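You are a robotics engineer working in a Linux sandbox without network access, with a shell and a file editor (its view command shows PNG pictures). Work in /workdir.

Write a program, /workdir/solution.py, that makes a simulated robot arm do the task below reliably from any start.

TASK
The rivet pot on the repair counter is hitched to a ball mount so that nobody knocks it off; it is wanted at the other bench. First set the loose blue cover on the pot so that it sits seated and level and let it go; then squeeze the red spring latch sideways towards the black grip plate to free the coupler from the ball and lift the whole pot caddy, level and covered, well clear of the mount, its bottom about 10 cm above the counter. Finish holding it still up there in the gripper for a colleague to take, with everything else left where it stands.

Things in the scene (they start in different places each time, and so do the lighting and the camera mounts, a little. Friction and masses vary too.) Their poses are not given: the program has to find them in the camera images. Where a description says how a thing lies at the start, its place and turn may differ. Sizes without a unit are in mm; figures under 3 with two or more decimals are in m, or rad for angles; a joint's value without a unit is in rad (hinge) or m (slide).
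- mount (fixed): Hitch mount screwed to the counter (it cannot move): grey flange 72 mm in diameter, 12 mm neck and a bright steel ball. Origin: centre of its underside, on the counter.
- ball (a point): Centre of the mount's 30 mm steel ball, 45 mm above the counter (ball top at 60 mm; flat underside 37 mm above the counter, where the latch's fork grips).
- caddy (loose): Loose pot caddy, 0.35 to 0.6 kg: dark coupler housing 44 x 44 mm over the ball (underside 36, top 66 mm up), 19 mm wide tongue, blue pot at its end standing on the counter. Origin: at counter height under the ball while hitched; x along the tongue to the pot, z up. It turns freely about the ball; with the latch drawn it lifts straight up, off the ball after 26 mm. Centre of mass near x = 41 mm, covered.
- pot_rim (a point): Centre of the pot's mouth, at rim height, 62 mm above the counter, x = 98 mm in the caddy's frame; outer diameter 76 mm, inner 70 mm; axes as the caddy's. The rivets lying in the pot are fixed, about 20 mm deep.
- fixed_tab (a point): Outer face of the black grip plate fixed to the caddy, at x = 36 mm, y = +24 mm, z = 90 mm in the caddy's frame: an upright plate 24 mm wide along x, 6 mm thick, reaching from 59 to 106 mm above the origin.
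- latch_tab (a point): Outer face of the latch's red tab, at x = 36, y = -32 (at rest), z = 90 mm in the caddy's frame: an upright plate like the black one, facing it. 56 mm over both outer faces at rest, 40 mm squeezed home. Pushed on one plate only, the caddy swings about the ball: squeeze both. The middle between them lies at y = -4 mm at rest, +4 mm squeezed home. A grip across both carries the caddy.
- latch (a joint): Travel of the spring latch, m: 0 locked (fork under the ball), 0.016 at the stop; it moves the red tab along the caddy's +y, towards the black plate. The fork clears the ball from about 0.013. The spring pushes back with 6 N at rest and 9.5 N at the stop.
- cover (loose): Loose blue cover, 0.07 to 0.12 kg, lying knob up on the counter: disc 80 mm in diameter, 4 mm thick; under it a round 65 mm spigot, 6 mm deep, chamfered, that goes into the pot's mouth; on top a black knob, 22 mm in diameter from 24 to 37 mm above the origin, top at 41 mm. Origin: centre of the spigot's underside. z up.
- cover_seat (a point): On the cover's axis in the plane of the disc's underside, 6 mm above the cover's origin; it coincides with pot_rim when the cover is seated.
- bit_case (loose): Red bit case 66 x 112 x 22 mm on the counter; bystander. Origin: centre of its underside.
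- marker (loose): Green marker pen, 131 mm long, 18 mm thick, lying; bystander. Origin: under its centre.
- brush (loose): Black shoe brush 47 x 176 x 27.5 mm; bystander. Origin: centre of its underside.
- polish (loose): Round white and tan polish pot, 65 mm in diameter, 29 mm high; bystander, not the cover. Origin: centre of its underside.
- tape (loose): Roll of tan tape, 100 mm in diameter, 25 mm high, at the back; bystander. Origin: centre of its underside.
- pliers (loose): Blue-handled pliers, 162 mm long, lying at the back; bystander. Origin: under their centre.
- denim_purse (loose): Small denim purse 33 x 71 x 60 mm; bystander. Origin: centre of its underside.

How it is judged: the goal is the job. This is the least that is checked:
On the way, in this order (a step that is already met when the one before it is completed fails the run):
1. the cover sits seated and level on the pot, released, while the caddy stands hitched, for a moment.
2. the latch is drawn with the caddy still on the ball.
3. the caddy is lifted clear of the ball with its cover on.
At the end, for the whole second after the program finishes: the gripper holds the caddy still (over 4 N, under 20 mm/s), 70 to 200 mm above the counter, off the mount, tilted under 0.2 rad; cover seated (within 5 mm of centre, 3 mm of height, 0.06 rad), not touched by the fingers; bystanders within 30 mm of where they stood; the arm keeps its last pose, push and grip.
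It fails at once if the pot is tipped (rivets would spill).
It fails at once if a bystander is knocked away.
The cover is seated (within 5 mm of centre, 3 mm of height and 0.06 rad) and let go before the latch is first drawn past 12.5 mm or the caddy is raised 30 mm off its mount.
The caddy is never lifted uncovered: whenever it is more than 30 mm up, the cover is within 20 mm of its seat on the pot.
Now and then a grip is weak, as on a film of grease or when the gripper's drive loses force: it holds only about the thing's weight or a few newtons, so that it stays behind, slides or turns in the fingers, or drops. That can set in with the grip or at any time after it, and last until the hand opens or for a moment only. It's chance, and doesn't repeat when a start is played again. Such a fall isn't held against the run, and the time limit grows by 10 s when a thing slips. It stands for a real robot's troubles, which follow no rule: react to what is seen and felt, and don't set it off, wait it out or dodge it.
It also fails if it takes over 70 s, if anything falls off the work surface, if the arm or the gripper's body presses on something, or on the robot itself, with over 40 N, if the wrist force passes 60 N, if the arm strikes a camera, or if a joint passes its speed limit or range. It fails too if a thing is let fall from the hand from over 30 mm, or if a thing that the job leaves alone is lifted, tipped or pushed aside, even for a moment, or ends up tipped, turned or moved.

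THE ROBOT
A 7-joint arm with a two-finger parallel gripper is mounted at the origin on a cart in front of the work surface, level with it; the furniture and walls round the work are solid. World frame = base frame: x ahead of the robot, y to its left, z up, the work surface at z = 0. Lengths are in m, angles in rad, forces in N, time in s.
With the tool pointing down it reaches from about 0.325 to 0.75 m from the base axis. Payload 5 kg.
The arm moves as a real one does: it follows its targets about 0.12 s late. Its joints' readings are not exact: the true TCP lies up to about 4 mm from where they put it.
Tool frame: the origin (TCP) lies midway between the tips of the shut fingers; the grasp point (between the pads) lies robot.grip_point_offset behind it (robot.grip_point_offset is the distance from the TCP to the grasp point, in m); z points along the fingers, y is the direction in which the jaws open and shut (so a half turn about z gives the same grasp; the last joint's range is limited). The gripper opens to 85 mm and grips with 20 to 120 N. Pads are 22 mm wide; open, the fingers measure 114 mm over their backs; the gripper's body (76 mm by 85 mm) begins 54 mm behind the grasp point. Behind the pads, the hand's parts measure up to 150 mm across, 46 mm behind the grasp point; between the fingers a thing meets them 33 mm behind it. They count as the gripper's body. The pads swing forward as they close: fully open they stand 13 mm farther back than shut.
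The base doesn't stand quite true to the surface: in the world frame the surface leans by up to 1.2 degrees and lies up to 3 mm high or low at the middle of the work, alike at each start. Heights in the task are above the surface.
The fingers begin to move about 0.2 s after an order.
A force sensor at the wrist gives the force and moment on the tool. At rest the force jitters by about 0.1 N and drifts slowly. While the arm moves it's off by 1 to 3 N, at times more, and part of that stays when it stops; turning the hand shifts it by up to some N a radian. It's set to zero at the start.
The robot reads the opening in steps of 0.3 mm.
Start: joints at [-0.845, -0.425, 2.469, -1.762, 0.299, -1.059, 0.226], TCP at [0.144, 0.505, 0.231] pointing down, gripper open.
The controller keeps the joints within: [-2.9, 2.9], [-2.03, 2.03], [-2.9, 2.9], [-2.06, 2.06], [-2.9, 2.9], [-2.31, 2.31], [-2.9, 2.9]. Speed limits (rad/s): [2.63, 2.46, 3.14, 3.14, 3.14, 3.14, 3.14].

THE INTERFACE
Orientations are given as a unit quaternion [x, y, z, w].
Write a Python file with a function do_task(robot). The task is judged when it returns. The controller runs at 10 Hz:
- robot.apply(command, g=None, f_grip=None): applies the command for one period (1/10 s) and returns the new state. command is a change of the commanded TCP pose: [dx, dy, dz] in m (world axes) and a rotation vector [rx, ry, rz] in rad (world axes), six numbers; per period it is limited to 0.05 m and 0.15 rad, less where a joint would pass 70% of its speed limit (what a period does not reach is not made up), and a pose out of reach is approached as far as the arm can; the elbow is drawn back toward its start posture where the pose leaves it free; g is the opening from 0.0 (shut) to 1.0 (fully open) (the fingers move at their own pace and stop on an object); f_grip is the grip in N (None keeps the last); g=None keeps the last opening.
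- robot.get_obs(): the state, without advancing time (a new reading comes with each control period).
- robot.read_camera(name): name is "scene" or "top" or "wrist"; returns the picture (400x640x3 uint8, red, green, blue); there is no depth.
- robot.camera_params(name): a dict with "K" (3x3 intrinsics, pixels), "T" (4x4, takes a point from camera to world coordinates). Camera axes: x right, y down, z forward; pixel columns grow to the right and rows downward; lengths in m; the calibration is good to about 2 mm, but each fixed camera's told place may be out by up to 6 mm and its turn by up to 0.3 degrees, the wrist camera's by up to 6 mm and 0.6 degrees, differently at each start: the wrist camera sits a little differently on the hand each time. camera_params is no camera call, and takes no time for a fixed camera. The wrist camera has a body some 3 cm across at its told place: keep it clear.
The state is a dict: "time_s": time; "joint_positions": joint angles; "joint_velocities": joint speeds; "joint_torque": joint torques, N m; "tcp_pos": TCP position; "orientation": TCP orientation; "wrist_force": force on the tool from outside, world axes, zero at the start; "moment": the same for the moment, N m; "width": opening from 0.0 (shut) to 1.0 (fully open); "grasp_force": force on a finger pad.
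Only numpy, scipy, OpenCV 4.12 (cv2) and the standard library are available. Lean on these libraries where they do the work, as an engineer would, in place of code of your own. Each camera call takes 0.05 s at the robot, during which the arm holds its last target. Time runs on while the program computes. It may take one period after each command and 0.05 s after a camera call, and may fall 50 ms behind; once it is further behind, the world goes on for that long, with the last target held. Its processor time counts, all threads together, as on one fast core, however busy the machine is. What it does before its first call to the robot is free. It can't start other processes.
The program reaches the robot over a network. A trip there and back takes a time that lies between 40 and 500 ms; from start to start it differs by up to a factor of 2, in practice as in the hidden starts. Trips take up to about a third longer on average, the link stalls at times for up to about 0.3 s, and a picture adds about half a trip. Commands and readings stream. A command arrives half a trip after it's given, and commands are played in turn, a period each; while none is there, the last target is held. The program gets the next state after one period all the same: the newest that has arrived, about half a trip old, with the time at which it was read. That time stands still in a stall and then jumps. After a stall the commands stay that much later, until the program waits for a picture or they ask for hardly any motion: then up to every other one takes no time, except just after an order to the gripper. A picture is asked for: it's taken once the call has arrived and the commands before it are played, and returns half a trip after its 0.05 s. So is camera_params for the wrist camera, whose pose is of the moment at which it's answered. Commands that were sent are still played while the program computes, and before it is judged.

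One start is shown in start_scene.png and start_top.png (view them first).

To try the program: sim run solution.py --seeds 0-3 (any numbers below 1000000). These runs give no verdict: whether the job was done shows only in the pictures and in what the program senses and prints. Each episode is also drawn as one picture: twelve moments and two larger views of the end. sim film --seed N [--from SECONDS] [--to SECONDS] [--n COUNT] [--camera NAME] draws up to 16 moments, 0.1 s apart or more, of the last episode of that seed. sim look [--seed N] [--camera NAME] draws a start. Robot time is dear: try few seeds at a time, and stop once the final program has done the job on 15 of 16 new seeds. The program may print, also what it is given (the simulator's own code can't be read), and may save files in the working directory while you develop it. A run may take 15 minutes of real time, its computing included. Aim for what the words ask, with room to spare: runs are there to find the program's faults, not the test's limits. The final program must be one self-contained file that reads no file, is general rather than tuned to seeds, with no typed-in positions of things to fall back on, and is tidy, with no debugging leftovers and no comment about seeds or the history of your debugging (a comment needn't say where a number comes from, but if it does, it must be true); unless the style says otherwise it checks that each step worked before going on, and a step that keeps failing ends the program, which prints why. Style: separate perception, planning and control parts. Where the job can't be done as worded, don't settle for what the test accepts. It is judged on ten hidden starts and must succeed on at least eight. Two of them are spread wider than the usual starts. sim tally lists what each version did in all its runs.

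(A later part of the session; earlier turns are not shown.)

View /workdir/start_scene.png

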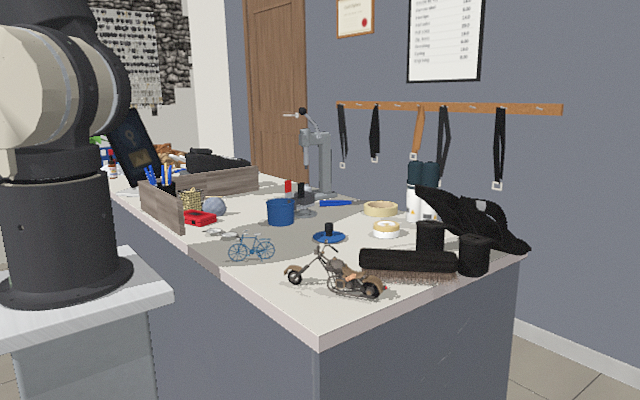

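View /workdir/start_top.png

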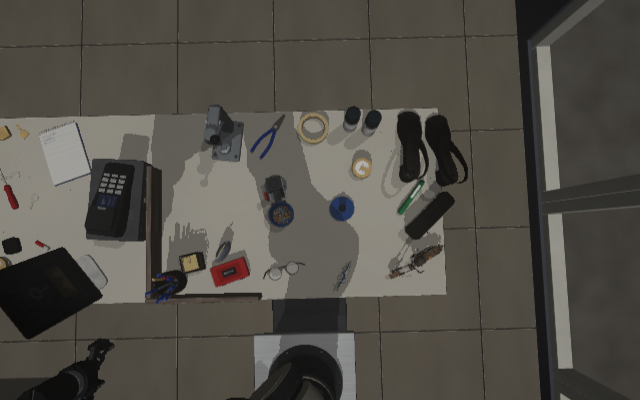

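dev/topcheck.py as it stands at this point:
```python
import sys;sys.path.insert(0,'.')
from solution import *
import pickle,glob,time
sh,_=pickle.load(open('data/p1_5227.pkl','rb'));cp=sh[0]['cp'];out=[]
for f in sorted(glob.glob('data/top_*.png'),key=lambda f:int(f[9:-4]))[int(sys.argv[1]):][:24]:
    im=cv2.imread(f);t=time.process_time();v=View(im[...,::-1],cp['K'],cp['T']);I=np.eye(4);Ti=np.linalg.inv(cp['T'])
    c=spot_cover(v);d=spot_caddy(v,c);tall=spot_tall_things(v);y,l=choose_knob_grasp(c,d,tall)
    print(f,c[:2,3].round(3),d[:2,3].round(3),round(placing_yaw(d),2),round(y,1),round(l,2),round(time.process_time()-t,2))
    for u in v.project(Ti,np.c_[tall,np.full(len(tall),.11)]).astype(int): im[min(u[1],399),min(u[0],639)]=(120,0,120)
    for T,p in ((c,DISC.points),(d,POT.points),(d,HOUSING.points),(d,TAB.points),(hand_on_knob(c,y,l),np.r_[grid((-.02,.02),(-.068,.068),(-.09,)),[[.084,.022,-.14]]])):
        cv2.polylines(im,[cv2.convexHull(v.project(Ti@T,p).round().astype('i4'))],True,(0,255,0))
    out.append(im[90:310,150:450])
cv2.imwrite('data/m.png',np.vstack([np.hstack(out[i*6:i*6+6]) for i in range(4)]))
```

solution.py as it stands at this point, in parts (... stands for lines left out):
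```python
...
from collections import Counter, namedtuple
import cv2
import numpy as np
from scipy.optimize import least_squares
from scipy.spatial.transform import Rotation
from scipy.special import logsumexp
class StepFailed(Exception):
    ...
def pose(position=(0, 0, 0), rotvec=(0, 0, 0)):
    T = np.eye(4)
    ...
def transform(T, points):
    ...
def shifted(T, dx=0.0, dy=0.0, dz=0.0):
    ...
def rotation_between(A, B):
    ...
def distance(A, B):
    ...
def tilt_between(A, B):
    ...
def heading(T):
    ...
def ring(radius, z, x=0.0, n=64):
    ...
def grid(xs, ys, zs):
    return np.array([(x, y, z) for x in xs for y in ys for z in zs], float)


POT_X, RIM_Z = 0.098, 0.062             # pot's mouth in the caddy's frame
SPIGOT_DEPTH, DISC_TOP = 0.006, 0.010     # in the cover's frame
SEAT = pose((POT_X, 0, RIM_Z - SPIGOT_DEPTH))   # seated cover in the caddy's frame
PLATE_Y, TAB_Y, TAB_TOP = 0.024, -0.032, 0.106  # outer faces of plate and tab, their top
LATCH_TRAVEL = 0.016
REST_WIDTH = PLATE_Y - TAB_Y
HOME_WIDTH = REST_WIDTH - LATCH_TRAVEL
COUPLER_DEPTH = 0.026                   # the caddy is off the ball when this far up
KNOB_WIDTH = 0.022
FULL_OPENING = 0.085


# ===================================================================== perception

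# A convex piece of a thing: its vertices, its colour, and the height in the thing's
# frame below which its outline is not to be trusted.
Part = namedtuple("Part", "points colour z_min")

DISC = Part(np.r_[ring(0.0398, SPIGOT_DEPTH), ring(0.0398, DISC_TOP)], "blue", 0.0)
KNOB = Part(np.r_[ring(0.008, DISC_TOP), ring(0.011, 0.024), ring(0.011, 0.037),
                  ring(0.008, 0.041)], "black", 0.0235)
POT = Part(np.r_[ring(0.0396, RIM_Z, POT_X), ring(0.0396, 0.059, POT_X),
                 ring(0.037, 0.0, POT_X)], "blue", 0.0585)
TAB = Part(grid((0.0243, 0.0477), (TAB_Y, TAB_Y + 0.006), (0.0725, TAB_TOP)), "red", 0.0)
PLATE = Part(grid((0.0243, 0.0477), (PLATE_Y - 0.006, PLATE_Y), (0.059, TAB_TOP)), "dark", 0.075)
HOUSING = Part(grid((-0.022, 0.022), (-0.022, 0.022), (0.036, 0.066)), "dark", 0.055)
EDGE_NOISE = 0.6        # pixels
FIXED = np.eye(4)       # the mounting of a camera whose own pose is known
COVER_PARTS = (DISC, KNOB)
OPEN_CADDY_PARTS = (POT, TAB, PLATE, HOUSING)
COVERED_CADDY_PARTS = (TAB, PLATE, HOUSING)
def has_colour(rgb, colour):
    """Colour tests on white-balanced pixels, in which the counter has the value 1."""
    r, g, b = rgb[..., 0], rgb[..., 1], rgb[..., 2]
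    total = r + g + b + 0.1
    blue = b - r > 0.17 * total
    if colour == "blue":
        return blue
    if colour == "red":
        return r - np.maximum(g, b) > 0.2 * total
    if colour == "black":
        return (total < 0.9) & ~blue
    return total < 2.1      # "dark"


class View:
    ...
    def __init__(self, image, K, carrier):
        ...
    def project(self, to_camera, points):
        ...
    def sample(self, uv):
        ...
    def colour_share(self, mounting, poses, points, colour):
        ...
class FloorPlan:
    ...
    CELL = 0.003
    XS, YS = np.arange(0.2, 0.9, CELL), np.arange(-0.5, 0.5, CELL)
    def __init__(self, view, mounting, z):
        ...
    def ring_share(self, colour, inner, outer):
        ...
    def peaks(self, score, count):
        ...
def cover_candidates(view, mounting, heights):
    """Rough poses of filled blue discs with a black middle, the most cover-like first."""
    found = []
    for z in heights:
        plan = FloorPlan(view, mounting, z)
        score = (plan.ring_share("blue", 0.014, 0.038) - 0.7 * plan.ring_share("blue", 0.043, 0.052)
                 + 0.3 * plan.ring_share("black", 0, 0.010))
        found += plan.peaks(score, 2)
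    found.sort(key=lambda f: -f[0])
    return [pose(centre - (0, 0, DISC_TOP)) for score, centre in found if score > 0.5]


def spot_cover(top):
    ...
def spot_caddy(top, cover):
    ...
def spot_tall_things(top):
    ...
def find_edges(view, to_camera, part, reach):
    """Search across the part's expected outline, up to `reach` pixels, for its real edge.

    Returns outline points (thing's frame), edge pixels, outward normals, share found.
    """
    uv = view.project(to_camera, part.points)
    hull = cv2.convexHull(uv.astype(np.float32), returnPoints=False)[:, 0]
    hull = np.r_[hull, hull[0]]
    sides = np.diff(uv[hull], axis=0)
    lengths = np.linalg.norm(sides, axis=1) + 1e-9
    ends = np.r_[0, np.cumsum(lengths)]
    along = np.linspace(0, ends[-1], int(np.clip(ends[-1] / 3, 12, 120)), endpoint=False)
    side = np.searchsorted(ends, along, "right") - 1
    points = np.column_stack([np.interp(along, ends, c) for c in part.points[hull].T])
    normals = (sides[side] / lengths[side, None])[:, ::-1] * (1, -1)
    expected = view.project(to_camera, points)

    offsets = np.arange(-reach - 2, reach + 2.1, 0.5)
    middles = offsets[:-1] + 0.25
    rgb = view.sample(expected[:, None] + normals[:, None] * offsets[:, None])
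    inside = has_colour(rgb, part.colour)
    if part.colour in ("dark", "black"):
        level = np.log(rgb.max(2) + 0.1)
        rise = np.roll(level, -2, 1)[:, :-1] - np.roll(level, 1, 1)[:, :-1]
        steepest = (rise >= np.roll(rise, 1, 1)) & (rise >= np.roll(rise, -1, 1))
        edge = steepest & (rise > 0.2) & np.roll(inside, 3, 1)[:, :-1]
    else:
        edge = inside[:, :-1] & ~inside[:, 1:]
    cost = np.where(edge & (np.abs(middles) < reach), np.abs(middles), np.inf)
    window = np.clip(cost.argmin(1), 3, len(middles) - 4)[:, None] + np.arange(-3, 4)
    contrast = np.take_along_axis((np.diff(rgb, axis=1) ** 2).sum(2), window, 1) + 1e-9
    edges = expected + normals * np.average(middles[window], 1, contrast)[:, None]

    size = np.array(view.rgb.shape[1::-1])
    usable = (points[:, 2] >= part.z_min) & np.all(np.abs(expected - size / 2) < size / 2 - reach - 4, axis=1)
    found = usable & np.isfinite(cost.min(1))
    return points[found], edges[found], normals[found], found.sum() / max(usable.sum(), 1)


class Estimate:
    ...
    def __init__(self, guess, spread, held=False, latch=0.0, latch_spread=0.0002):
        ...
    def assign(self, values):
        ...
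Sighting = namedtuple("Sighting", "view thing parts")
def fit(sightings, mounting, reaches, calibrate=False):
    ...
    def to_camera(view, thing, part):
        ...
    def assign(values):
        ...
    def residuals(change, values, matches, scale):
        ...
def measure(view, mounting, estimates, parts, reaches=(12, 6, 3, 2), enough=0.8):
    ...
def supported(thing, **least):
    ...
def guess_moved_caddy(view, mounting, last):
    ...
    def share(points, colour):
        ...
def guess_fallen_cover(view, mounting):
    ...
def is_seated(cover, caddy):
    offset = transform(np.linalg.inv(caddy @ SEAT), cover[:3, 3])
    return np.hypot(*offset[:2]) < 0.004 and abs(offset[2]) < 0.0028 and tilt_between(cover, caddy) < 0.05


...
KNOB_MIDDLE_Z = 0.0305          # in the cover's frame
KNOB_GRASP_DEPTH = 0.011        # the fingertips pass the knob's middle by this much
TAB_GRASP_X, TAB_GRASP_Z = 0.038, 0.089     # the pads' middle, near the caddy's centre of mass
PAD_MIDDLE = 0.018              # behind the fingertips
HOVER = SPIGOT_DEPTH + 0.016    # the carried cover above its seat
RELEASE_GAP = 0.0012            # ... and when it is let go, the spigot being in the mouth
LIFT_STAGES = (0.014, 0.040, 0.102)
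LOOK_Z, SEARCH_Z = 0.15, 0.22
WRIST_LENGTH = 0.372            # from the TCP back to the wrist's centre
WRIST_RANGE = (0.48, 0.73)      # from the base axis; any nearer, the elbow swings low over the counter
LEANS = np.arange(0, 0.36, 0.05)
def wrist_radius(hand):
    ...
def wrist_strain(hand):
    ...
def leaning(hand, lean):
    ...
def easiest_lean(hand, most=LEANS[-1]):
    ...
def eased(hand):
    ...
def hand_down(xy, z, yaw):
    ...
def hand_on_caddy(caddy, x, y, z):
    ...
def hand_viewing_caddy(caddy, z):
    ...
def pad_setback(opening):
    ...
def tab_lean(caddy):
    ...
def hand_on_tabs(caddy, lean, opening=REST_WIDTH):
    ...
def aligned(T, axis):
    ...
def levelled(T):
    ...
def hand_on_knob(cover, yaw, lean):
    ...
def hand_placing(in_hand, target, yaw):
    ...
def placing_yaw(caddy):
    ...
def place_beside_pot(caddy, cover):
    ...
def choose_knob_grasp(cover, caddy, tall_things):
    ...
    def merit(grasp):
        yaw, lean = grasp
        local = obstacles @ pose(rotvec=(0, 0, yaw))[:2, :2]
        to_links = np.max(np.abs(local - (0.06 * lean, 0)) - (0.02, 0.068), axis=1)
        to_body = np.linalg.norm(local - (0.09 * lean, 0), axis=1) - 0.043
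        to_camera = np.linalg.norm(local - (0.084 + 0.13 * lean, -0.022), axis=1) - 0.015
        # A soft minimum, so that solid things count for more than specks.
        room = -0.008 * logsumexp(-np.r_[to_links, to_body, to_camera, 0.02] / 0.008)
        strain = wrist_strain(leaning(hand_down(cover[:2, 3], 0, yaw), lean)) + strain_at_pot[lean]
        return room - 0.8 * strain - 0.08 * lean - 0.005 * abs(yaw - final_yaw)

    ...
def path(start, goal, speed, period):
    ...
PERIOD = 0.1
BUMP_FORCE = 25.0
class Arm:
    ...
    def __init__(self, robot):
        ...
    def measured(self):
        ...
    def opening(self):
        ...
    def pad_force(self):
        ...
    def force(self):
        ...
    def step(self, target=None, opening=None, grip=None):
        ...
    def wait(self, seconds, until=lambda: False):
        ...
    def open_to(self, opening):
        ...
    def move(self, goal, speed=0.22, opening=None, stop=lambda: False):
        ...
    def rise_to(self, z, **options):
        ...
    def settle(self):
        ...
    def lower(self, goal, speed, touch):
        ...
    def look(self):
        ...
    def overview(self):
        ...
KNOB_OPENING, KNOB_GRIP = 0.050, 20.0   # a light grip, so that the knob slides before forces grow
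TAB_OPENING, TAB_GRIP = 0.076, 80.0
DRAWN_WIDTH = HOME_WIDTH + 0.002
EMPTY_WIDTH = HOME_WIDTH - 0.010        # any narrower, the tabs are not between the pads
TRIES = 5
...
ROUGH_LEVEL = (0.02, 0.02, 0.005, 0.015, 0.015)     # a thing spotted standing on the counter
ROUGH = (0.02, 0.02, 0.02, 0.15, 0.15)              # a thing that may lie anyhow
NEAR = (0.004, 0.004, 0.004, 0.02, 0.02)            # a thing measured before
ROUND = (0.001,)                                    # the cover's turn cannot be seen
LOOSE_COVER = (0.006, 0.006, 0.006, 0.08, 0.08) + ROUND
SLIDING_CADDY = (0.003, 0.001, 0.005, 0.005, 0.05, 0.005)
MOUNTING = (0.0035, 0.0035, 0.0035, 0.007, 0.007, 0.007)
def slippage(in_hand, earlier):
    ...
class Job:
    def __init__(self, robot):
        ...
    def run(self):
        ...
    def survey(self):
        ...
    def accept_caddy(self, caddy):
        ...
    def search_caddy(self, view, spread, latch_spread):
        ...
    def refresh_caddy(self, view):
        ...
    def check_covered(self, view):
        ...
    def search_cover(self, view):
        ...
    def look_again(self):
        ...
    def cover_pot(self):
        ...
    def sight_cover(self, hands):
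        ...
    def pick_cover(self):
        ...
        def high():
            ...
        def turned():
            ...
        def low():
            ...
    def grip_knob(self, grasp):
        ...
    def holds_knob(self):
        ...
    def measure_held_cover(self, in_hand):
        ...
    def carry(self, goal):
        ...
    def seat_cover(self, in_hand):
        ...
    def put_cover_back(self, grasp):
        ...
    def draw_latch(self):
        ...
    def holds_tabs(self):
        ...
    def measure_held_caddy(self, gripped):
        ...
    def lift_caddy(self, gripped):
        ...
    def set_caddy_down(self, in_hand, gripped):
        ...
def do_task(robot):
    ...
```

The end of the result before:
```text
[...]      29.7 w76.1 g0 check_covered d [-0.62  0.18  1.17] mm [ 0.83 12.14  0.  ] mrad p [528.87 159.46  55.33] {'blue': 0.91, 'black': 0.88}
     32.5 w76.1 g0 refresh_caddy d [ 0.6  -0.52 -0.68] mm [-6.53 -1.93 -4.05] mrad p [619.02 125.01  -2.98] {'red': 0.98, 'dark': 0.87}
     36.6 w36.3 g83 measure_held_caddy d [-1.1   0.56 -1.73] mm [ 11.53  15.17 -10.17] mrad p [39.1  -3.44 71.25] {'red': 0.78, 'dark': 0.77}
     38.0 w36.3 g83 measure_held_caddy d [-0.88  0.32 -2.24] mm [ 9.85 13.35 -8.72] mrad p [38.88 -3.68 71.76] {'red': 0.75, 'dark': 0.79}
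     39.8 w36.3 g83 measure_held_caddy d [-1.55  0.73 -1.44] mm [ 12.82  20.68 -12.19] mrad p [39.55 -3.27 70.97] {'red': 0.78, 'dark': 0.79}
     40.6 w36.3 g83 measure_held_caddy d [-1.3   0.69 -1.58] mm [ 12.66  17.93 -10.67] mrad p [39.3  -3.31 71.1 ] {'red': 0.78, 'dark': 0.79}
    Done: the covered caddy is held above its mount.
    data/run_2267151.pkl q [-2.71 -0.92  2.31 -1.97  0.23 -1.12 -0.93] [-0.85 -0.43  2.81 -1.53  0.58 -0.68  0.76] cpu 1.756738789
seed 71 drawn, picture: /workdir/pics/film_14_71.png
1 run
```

```bash
cd /workdir; python3 - <<'E'
exec(open('dev/offline.py').read())
out=[]
for f in ('2267002','2266910','2267151'):
    d=load(f'data/run_{f}.pkl');j=job(d);v=d['views'][-6];j.refresh_caddy(v);j.check_covered(v);c=m.e
    out.append(draw(d,-6,c.pose,COVER_PARTS,f=4)[560:1200,940:1480])
d=load('data/run_2267002.pkl')
cv2.imwrite('data/m.png',np.vstack([np.hstack(out),cv2.resize(np.hstack([d['ims'][3],d['ims'][4]])[...,::-1],(1620,506))]))
E
```

View /workdir/data/m.png

View /workdir/pics/film_15_54.png

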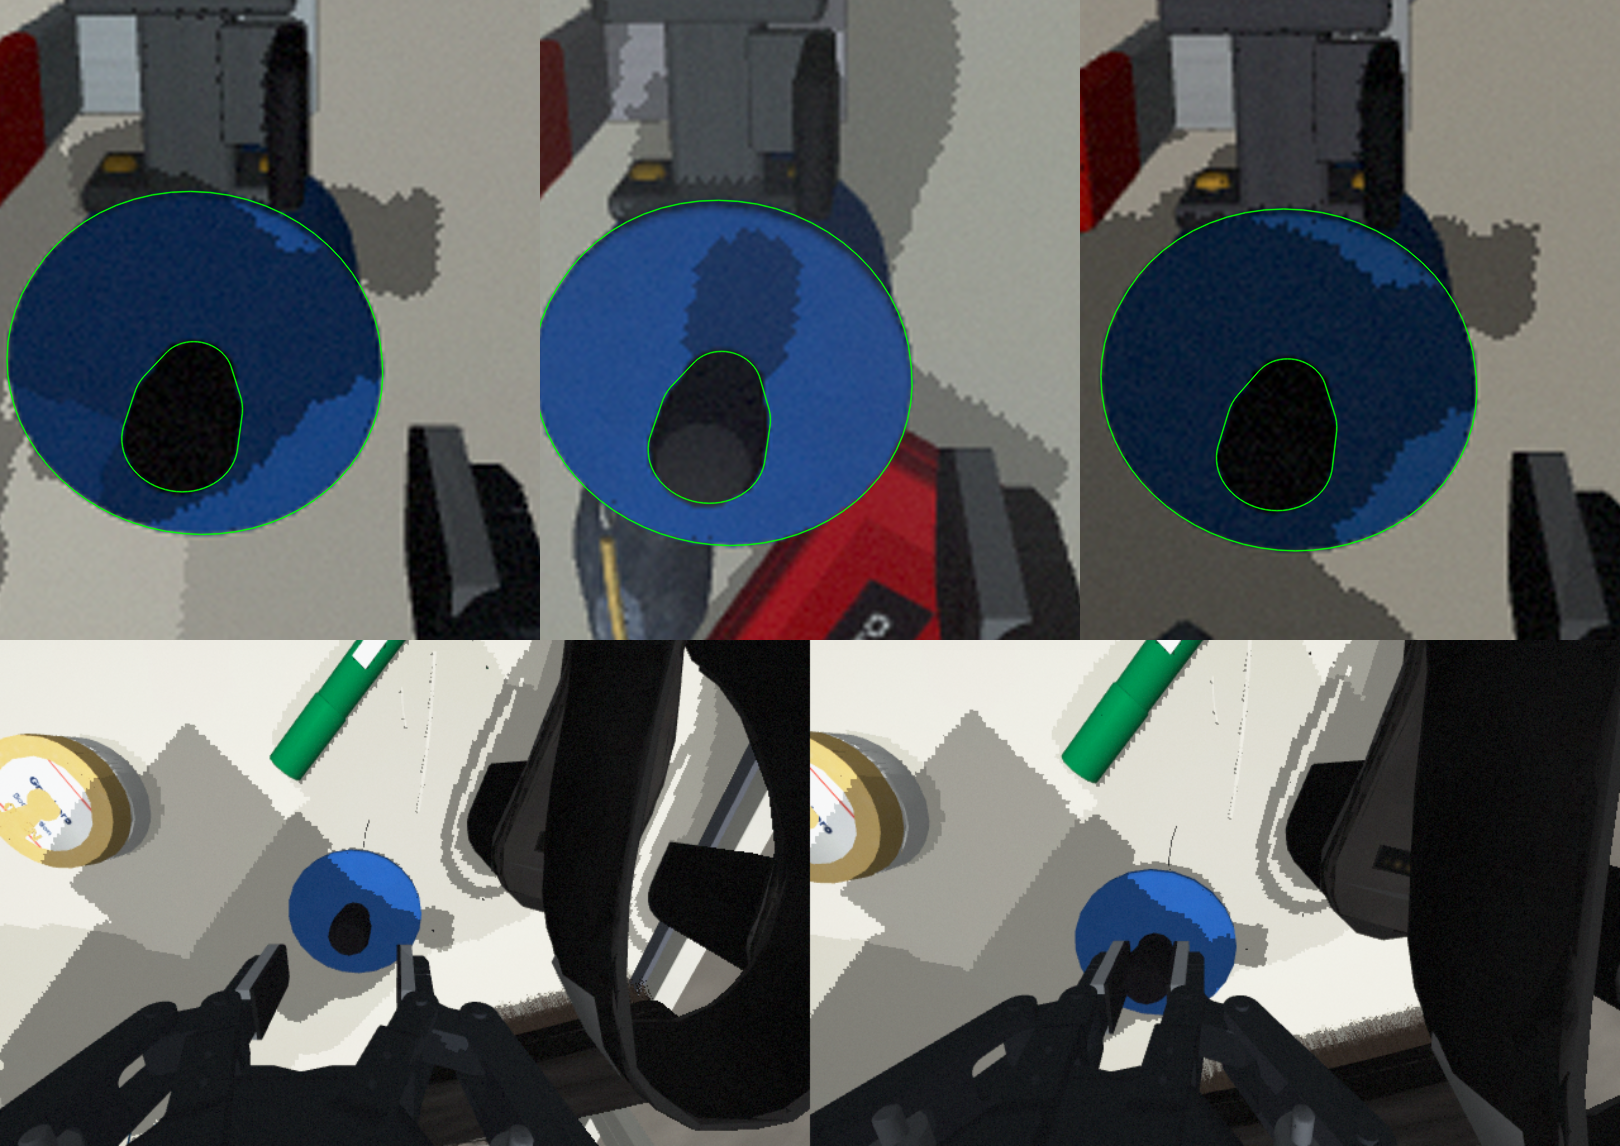

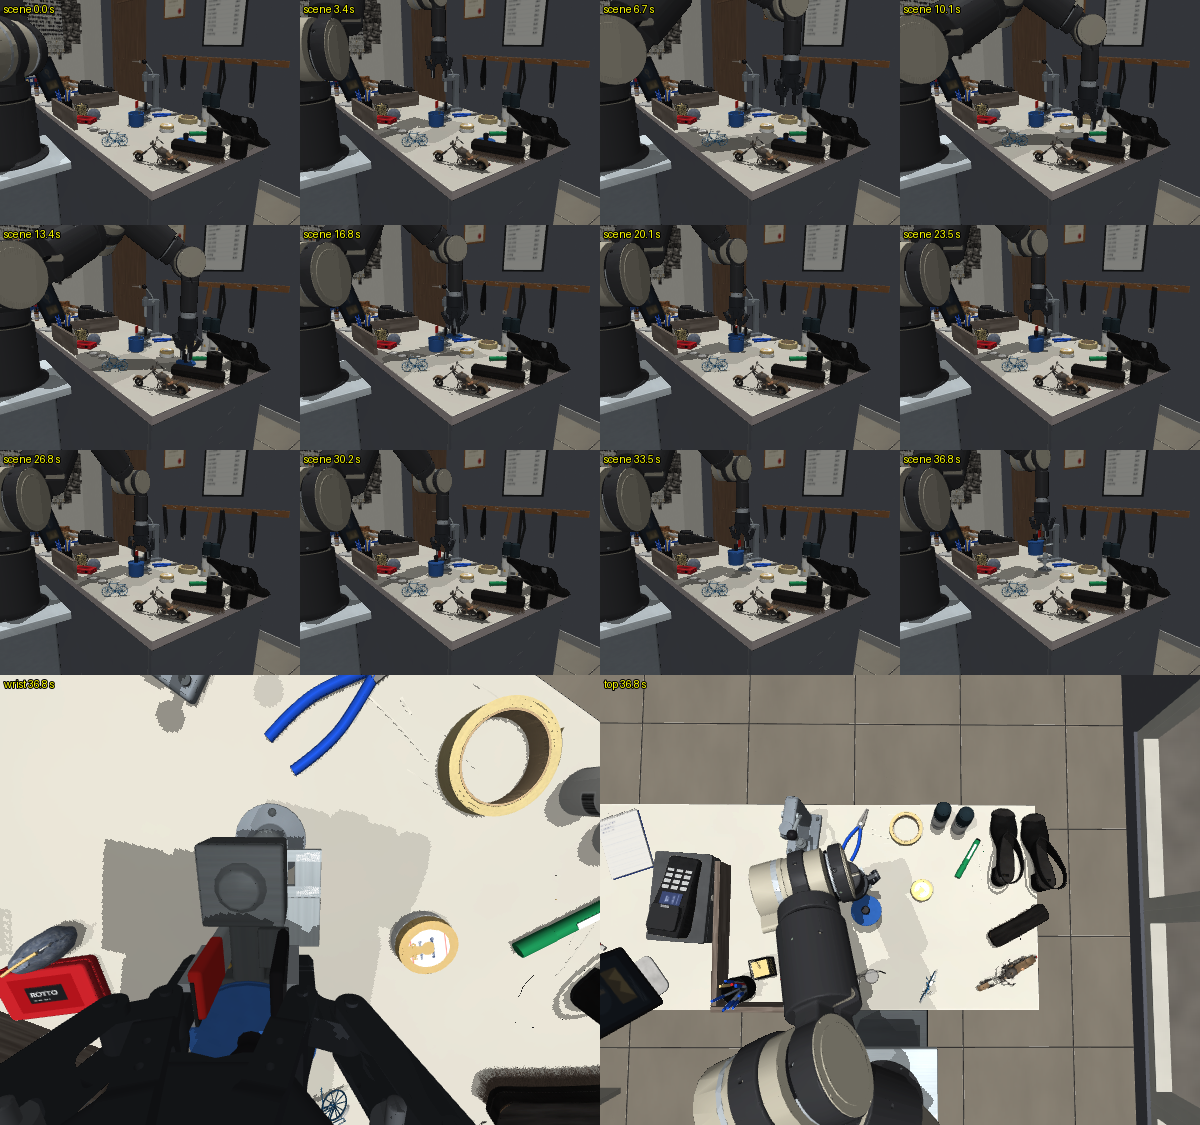

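```bash
cd /workdir; python3 - <<'E'
exec(open('dev/ed.py').read())
rep('''ring(0.008, 0.041)], "black", 0.0235)''','''ring(0.008, 0.041)], "charcoal", 0.0235)''')
rep('''    if colour == "black":
        return (total < 0.9) & ~blue
    return total < 2.1      # "dark"
''','''    if colour == "dark":
        return total < 2.1
    return (total < {"black": 0.9, "charcoal": 1.6}[colour]) & ~blue
''')
rep('in ("dark", "black"):','in ("dark", "charcoal"):')
s=s.replace("black=0.","charcoal=0.").replace('plan.ring_share("black", 0, 0.010)','plan.ring_share("charcoal", 0, 0.010)')
rep("abs(offset[2]) < 0.0028","abs(offset[2]) < 0.004")
rep("-0.022), axis=1) - 0.015","-0.022), axis=1) - 0.03")
save()
E
python3 - <<'E'
exec(open('dev/offline.py').read())
for f,i in (('2267002',-6),('2266910',-6),('2257977',5),('2257977',7),('2257215',5),('2261921',15),('2261921',18)):
    d=load(f'data/run_{f}.pkl');j=job(d);v=d['views'][i];j.search_caddy(v,ROUGH,.008);j.refresh_caddy(v);print(f,j.check_covered(v),P(m.e),j.search_cover(v),m.e.support)
E
python3 dev/topcheck.py 0 > data/t1; python3 dev/topcheck.py 24 >> data/t1; python3 dev/topcheck.py 48 >> data/t1; awk '{print $1,$(NF-3),$(NF-2),$(NF-1)}' data/t1 | sed 's/data.top_//;s/.png//' | paste - - - - - -
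cat > dev/inj_base.py <<'E'
_ap=Rec.apply
def ap(s,c,g=None,f=None):
    if g is not None: s.g=g
    n=getattr(s,'n',None);o=s.r.get_obs()
    if n is None and TRIG(o): s.n=n=0;print('INJECT',o['time_s'])
    if n is not None:
        s.n+=1
        if n<DUR: g=OPEN
        elif n==DUR: g=s.g
    return _ap(s,c,g,f)
Rec.apply=ap
E
(cat dev/inj_base.py; echo "DUR,OPEN=4,0.8
TRIG=lambda o:o['grasp_force']>50 and o['tcp_pos'][2]>0.14") > dev/inj_caddy.py
(cat dev/inj_base.py; echo "DUR,OPEN=3,0.35
TRIG=lambda o:10<o['grasp_force']<30 and o['tcp_pos'][2]>0.08 and np.linalg.norm(o['tcp_pos'][:2]-transform(JOBS[-1].caddy,(POT_X,0,0))[:2])<0.04") > dev/inj_cover.py
cat > dev/go.sh <<'E'
#!/bin/bash
cd /workdir; f=dev/trial_$(basename ${2:-plain} .py).py; cat solution.py dev/wrap.py $2 > $f.$$; mv $f.$$ $f; sim run $f --seeds $1 | cut -c1-175
E
dev/go.sh 3 dev/inj_caddy.py & dev/go.sh 4 dev/inj_cover.py; wait
```

```text
2267002 True [545.85  36.91  53.44] tilt [ 0.77 -4.34] latch 0.0 {'blue': 0.93, 'charcoal': 1.0} True {'blue': np.float64(0.9148936170212766), 'charcoal': np.float64(1.0)}
2266910 True [524.47 148.51  57.26] tilt [4.37 8.17] latch 0.0 {'blue': 0.93, 'charcoal': 1.0} True {'blue': np.float64(0.9148936170212766), 'charcoal': np.float64(1.0)}
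2257977 False [512.47 138.6   49.92] tilt [-8.55 11.85] latch 0.0 {'blue': 0.91, 'charcoal': 0.0} False {'blue': np.float64(0.926829268292683), 'charcoal': np.float64(0.45)}
2257977 False [512.32 138.26  49.85] tilt [-8.64 16.34] latch 0.0 {'blue': 0.94, 'charcoal': 0.0} True {'blue': np.float64(0.9382716049382716), 'charcoal': np.float64(0.55)}
2257215 False [434.74  86.58  53.03] tilt [-24.21  11.81] latch 0.0 {'blue': 0.91, 'charcoal': 0.0} True {'blue': np.float64(1.0), 'charcoal': np.float64(0.9545454545454546)}
2261921 False [551.87 167.2   67.65] tilt [23.6  81.67] latch 0.0 {'blue': 0.81, 'charcoal': 0.61} True {'blue': np.float64(0.7666666666666667), 'charcoal': np.float64(0.6086956521739131)}
2261921 False [550.34 166.92  66.29] tilt [24.36 65.29] latch 0.0 {'blue': 0.8, 'charcoal': 0.68} True {'blue': np.float64(0.8041237113402062), 'charcoal': np.float64(0.64)}
4 -0.34 -0.2 0.25	5 0.09 0.1 0.1	6 -0.22 0.6 0.3	7 0.15 0.2 0.1	8 0.03 0.0 0.05	9 0.45 1.2 0.0
10 -0.43 0.9 0.0	11 -0.22 1.7 0.1	12 -0.22 1.4 0.0	13 -0.55 -0.5 0.0	14 0.24 0.2 0.0	15 -0.13 0.0 0.1
16 0.42 0.6 0.0	17 0.0 0.0 0.1	18 0.33 1.1 0.0	19 0.15 0.6 0.15	20 0.57 1.2 0.0	21 -0.31 -0.3 0.3
22 0.39 0.4 0.0	23 -0.37 1.4 0.0	24 0.45 0.5 0.0	25 0.21 1.5 0.0	26 0.12 1.6 0.05	27 0.33 1.3 0.1
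28 0.51 0.9 0.0	29 -0.31 -0.3 0.15	30 0.48 1.1 0.0	31 0.54 1.4 0.05	32 -0.22 -0.5 0.2	33 0.03 0.0 0.05
34 -0.4 -0.4 0.3	35 0.15 0.1 0.2	36 0.0 0.7 0.0	37 -0.58 -0.6 0.0	38 -0.37 -0.3 0.25	39 -0.34 -1.1 0.05
40 -0.34 1.6 0.25	41 0.09 0.1 0.15	42 -0.19 1.7 0.05	43 -0.28 -0.2 0.1	44 0.45 1.4 0.0	45 0.51 1.6 0.0
46 0.0 1.5 0.15	47 -0.22 -0.2 0.0	48 -0.46 0.1 0.1	49 -0.01 0.6 0.15	50 -0.07 1.7 0.15	51 0.45 1.3 0.0
52 -0.58 -0.6 0.05	53 -0.49 -0.5 0.0	54 0.42 1.7 0.0	55 0.51 0.5 0.15	56 -0.22 -0.2 0.15	57 -0.1 -0.1 0.1
58 -0.28 -0.3 0.0	59 0.54 0.5 0.15	60 0.18 0.2 0.15	61 -0.16 0.0 0.05	62 0.42 1.4 0.15	63 -0.31 1.4 0.05
64 0.12 0.9 0.0	65 -0.49 0.6 0.35	66 -0.07 -0.1 0.0	67 -0.43 -0.6 0.25	68 -0.58 0.1 0.05	69 -0.25 -0.3 0.25
70 -0.64 -0.3 0.1	71 -0.37 -0.3 0.0	72 0.51 1.5 0.0	73 0.48 1.4 0.0	74 0.03 0.9 0.1	75 -0.28 -0.1 0.0
seed 4: ran (34.48 s, 0.34 s of it while the program computed)
  peaks (forces smoothed over 0.04 s; joint_speed as a share of its limit): {'wrist_N': 9.91, 'joint_speed': 0.5}
  printed:
      3.1 w50.0 g0 search_caddy d [ 1.99 -0.8  -5.48] mm [  0.62 -10.45  33.34] mrad p [558.38 144.43  -5.48] {'blue': 1.0, 'red': 1.0, 'dark': 0.94}
     10.4 w50.0 g0 knob [ 544.21 -157.83   -5.08] [3.79 6.55] yaw -0.2 lean 0.16 HE d [-0.23  0.99 -2.03] mm [0.9  4.07 1.57] mrad
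     13.4 w20.7 g20 measure_held_cover d [ 0.11 -0.03 -0.37] mm [-3.97 -4.05  0.01] mrad p [ 4.72  0.01 19.51] {'blue': 0.76}
     17.1 w20.7 g20 measure_held_cover d [-0.01 -0.03  0.09] mm [-0.13  2.62  0.01] mrad p [ 4.7   0.04 19.42] {'blue': 0.76}
    INJECT 18.075
    Trouble while covering the pot: the cover has left the fingers; trying again.
     21.7 w76.1 g0 search_caddy d [1.28 0.8  3.26] mm [ -3.91 -18.18  -8.47] mrad p [556.94 144.09  -2.21] {'blue': 1.0, 'red': 0.94, 'dark': 0.89}
     21.7 w76.1 g0 refresh_caddy d [-0.2   0.36 -0.78] mm [5.93 3.98 8.39] mrad p [556.99 143.69  -3.  ] {'red': 0.94, 'dark': 0.92}
     21.7 w76.1 g0 check_covered d [-0.53 -0.78 -1.87] mm [ 6.47 25.31 -0.  ] mrad p [466.68 176.59  53.51] {'blue': 0.93, 'charcoal': 1.0}
     24.9 w76.1 g0 refresh_caddy d [-0.99 -0.45 -2.  ] mm [ -6.33  17.78 -11.28] mrad p [558.03 143.8   -5.02] {'red': 0.98, 'dark': 0.87}
     29.2 w36.6 g84 measure_held_caddy d [-0.48 -0.07 -2.82] mm [ 8.86 14.06 -8.35] mrad p [38.48 -4.07 72.34] {'red': 0.9, 'dark': 0.75}
     30.5 w36.6 g84 measure_held_caddy d [-0.67 -0.14 -3.01] mm [ 9.05 18.18 -7.08] mrad p [38.67 -4.14 72.53] {'red': 0.9, 'dark': 0.72}
     32.3 w36.6 g84 measure_held_caddy d [-0.47 -0.13 -3.08] mm [ 9.1  15.08 -6.52] mrad p [38.47 -4.13 72.61] {'red': 0.9, 'dark': 0.76}
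     33.1 w36.6 g84 measure_held_caddy d [-0.39 -0.14 -3.  ] mm [ 8.79 14.62 -6.82] mrad p [38.39 -4.14 72.53] {'red': 0.9, 'dark': 0.77}
    Done: the covered caddy is held above its mount.
    data/run_2268567.pkl q [-2.75 -1.    2.22 -1.97  0.28 -1.21 -1.15] [-0.85 -0.43  2.82 -1.44  0.63 -0.7   0.81] cpu 1.87362493
seed 4 drawn, picture: /workdir/pics/film_17_4.png
1 run
seed 3: ran (46.94 s, 1.96 s of it while the program computed)
  peaks (forces smoothed over 0.04 s; joint_speed as a share of its limit): {'wrist_N': 10.63, 'joint_speed': 0.39}
  printed:
      3.4 w50.0 g0 search_caddy d [-1.18 -1.84  1.07] mm [ -8.91 -12.42  21.91] mrad p [575.25  72.42   1.07] {'blue': 1.0, 'red': 1.0, 'dark': 0.92}
      9.9 w50.0 g0 knob [470.78 -76.63   0.39] [ 4.79 -1.37] yaw 0.4 lean 0.01 HE d [-0.29  0.55  0.6 ] mm [1.97 4.39 1.33] mrad
     13.0 w20.7 g20 measure_held_cover d [-0.2  -0.14 -0.41] mm [-0.91  0.33  0.01] mrad p [-0.24  0.05 19.91] {'blue': 0.82}
     15.8 w20.7 g20 measure_held_cover d [0.03 0.02 0.04] mm [-0.6  -2.24  0.  ] mrad p [-0.21  0.04 19.87] {'blue': 0.82}
     17.6 w20.7 g20 refresh_caddy d [-0.14  1.15 -2.17] mm [ 1.51 -0.97 -0.46] mrad p [575.84  71.44  -1.11] {'red': 0.98, 'dark': 0.89}
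     20.4 w20.7 g20 lower True [0.05 0.05 0.49] [-0.25 -0.26  0.21]
     22.5 w76.1 g0 refresh_caddy d [-0.36 -0.51  1.13] mm [-1.28  5.16 -3.54] mrad p [575.97  72.06   0.02] {'red': 1.0, 'dark': 0.91}
     22.5 w76.1 g0 check_covered d [-0.56  0.44  0.77] mm [ 5.35  3.5  -0.  ] mrad p [488.54  30.08  57.57] {'blue': 0.92, 'charcoal': 0.96}
     25.4 w76.1 g0 refresh_caddy d [ 0.46 -0.19 -1.03] mm [-2.2   0.74 -0.5 ] mrad p [575.45  72.04  -1.01] {'red': 1.0, 'dark': 0.87}
     29.6 w36.3 g83 measure_held_caddy d [-0.71  0.49 -1.83] mm [ 11.82  14.01 -10.97] mrad p [38.71 -3.51 71.35] {'red': 0.8, 'dark': 0.75}
     30.9 w36.3 g83 measure_held_caddy d [-0.67  0.52 -1.8 ] mm [ 12.31  13.53 -11.  ] mrad p [38.67 -3.48 71.33] {'red': 0.8, 'dark': 0.73}
    INJECT 31.6833
     32.5 w43.6 g0 measure_held_caddy d [-0.01 -0.18  2.  ] mm [ 0.45 -8.31 -0.19] mrad p [38.01 -4.18 67.52] {'red': 0.0, 'dark': 0.0}
     37.2 w40.1 g0 lower True [-0.16 -0.15 -0.07] [ 0.04 -0.07 -0.17]
    Trouble while lifting the caddy: the caddy is not seen in the fingers; trying again.
     40.6 w76.1 g0 search_caddy d [-2.91 11.66 73.43] mm [ 262.97  539.45 -106.06] mrad p [622.47  45.83  85.22] {'blue': 0.44, 'red': 0.0, 'dark': 0.15}
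    Trouble while finding the cover and the caddy: the caddy is not where it was expected; trying again.
     41.8 w76.1 g0 search_caddy d [ 8.75 -6.25 49.91] mm [319.03 609.74  42.89] mrad p [594.96  48.39  48.53] {'blue': 0.56, 'red': 0.0, 'dark': 0.1}
    Trouble while finding the cover and the caddy: the caddy is not where it was expected; trying again.
     43.0 w76.1 g0 search_caddy d [ 32.82 -17.96  49.25] mm [428.04 737.56 128.8 ] mrad p [571.75  38.39  58.12] {'blue': 0.82, 'red': 0.0, 'dark': 0.12}
    Trouble while finding the cover and the caddy: the caddy is not where it was expected; trying again.
     44.1 w76.1 g0 search_caddy d [36.82 -5.1  43.82] mm [454.16 661.68  32.62] mrad p [574.44  32.6   61.39] {'blue': 0.82, 'red': 0.0, 'dark': 0.17}
    Trouble while finding the cover and the caddy: the caddy is not where it was expected; trying again.
     45.3 w76.1 g0 search_caddy d [ -5.82 -10.25  41.73] mm [326.59 382.82 161.9 ] mrad p [599.7   62.76  40.39] {'blue': 0.5, 'red': 0.0, 'dark': 0.14}
    Giving up on finding the cover and the caddy: the caddy is not where it was expected.
    data/run_2268815.pkl q [-2.45 -0.77  2.38 -2.03  0.17 -1.06 -1.43] [-0.85 -0.36  2.82 -1.71  0.65 -0.49  0.23] cpu 4.652767625
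seed 3 drawn, picture: /workdir/pics/film_16_3.png
1 run
```

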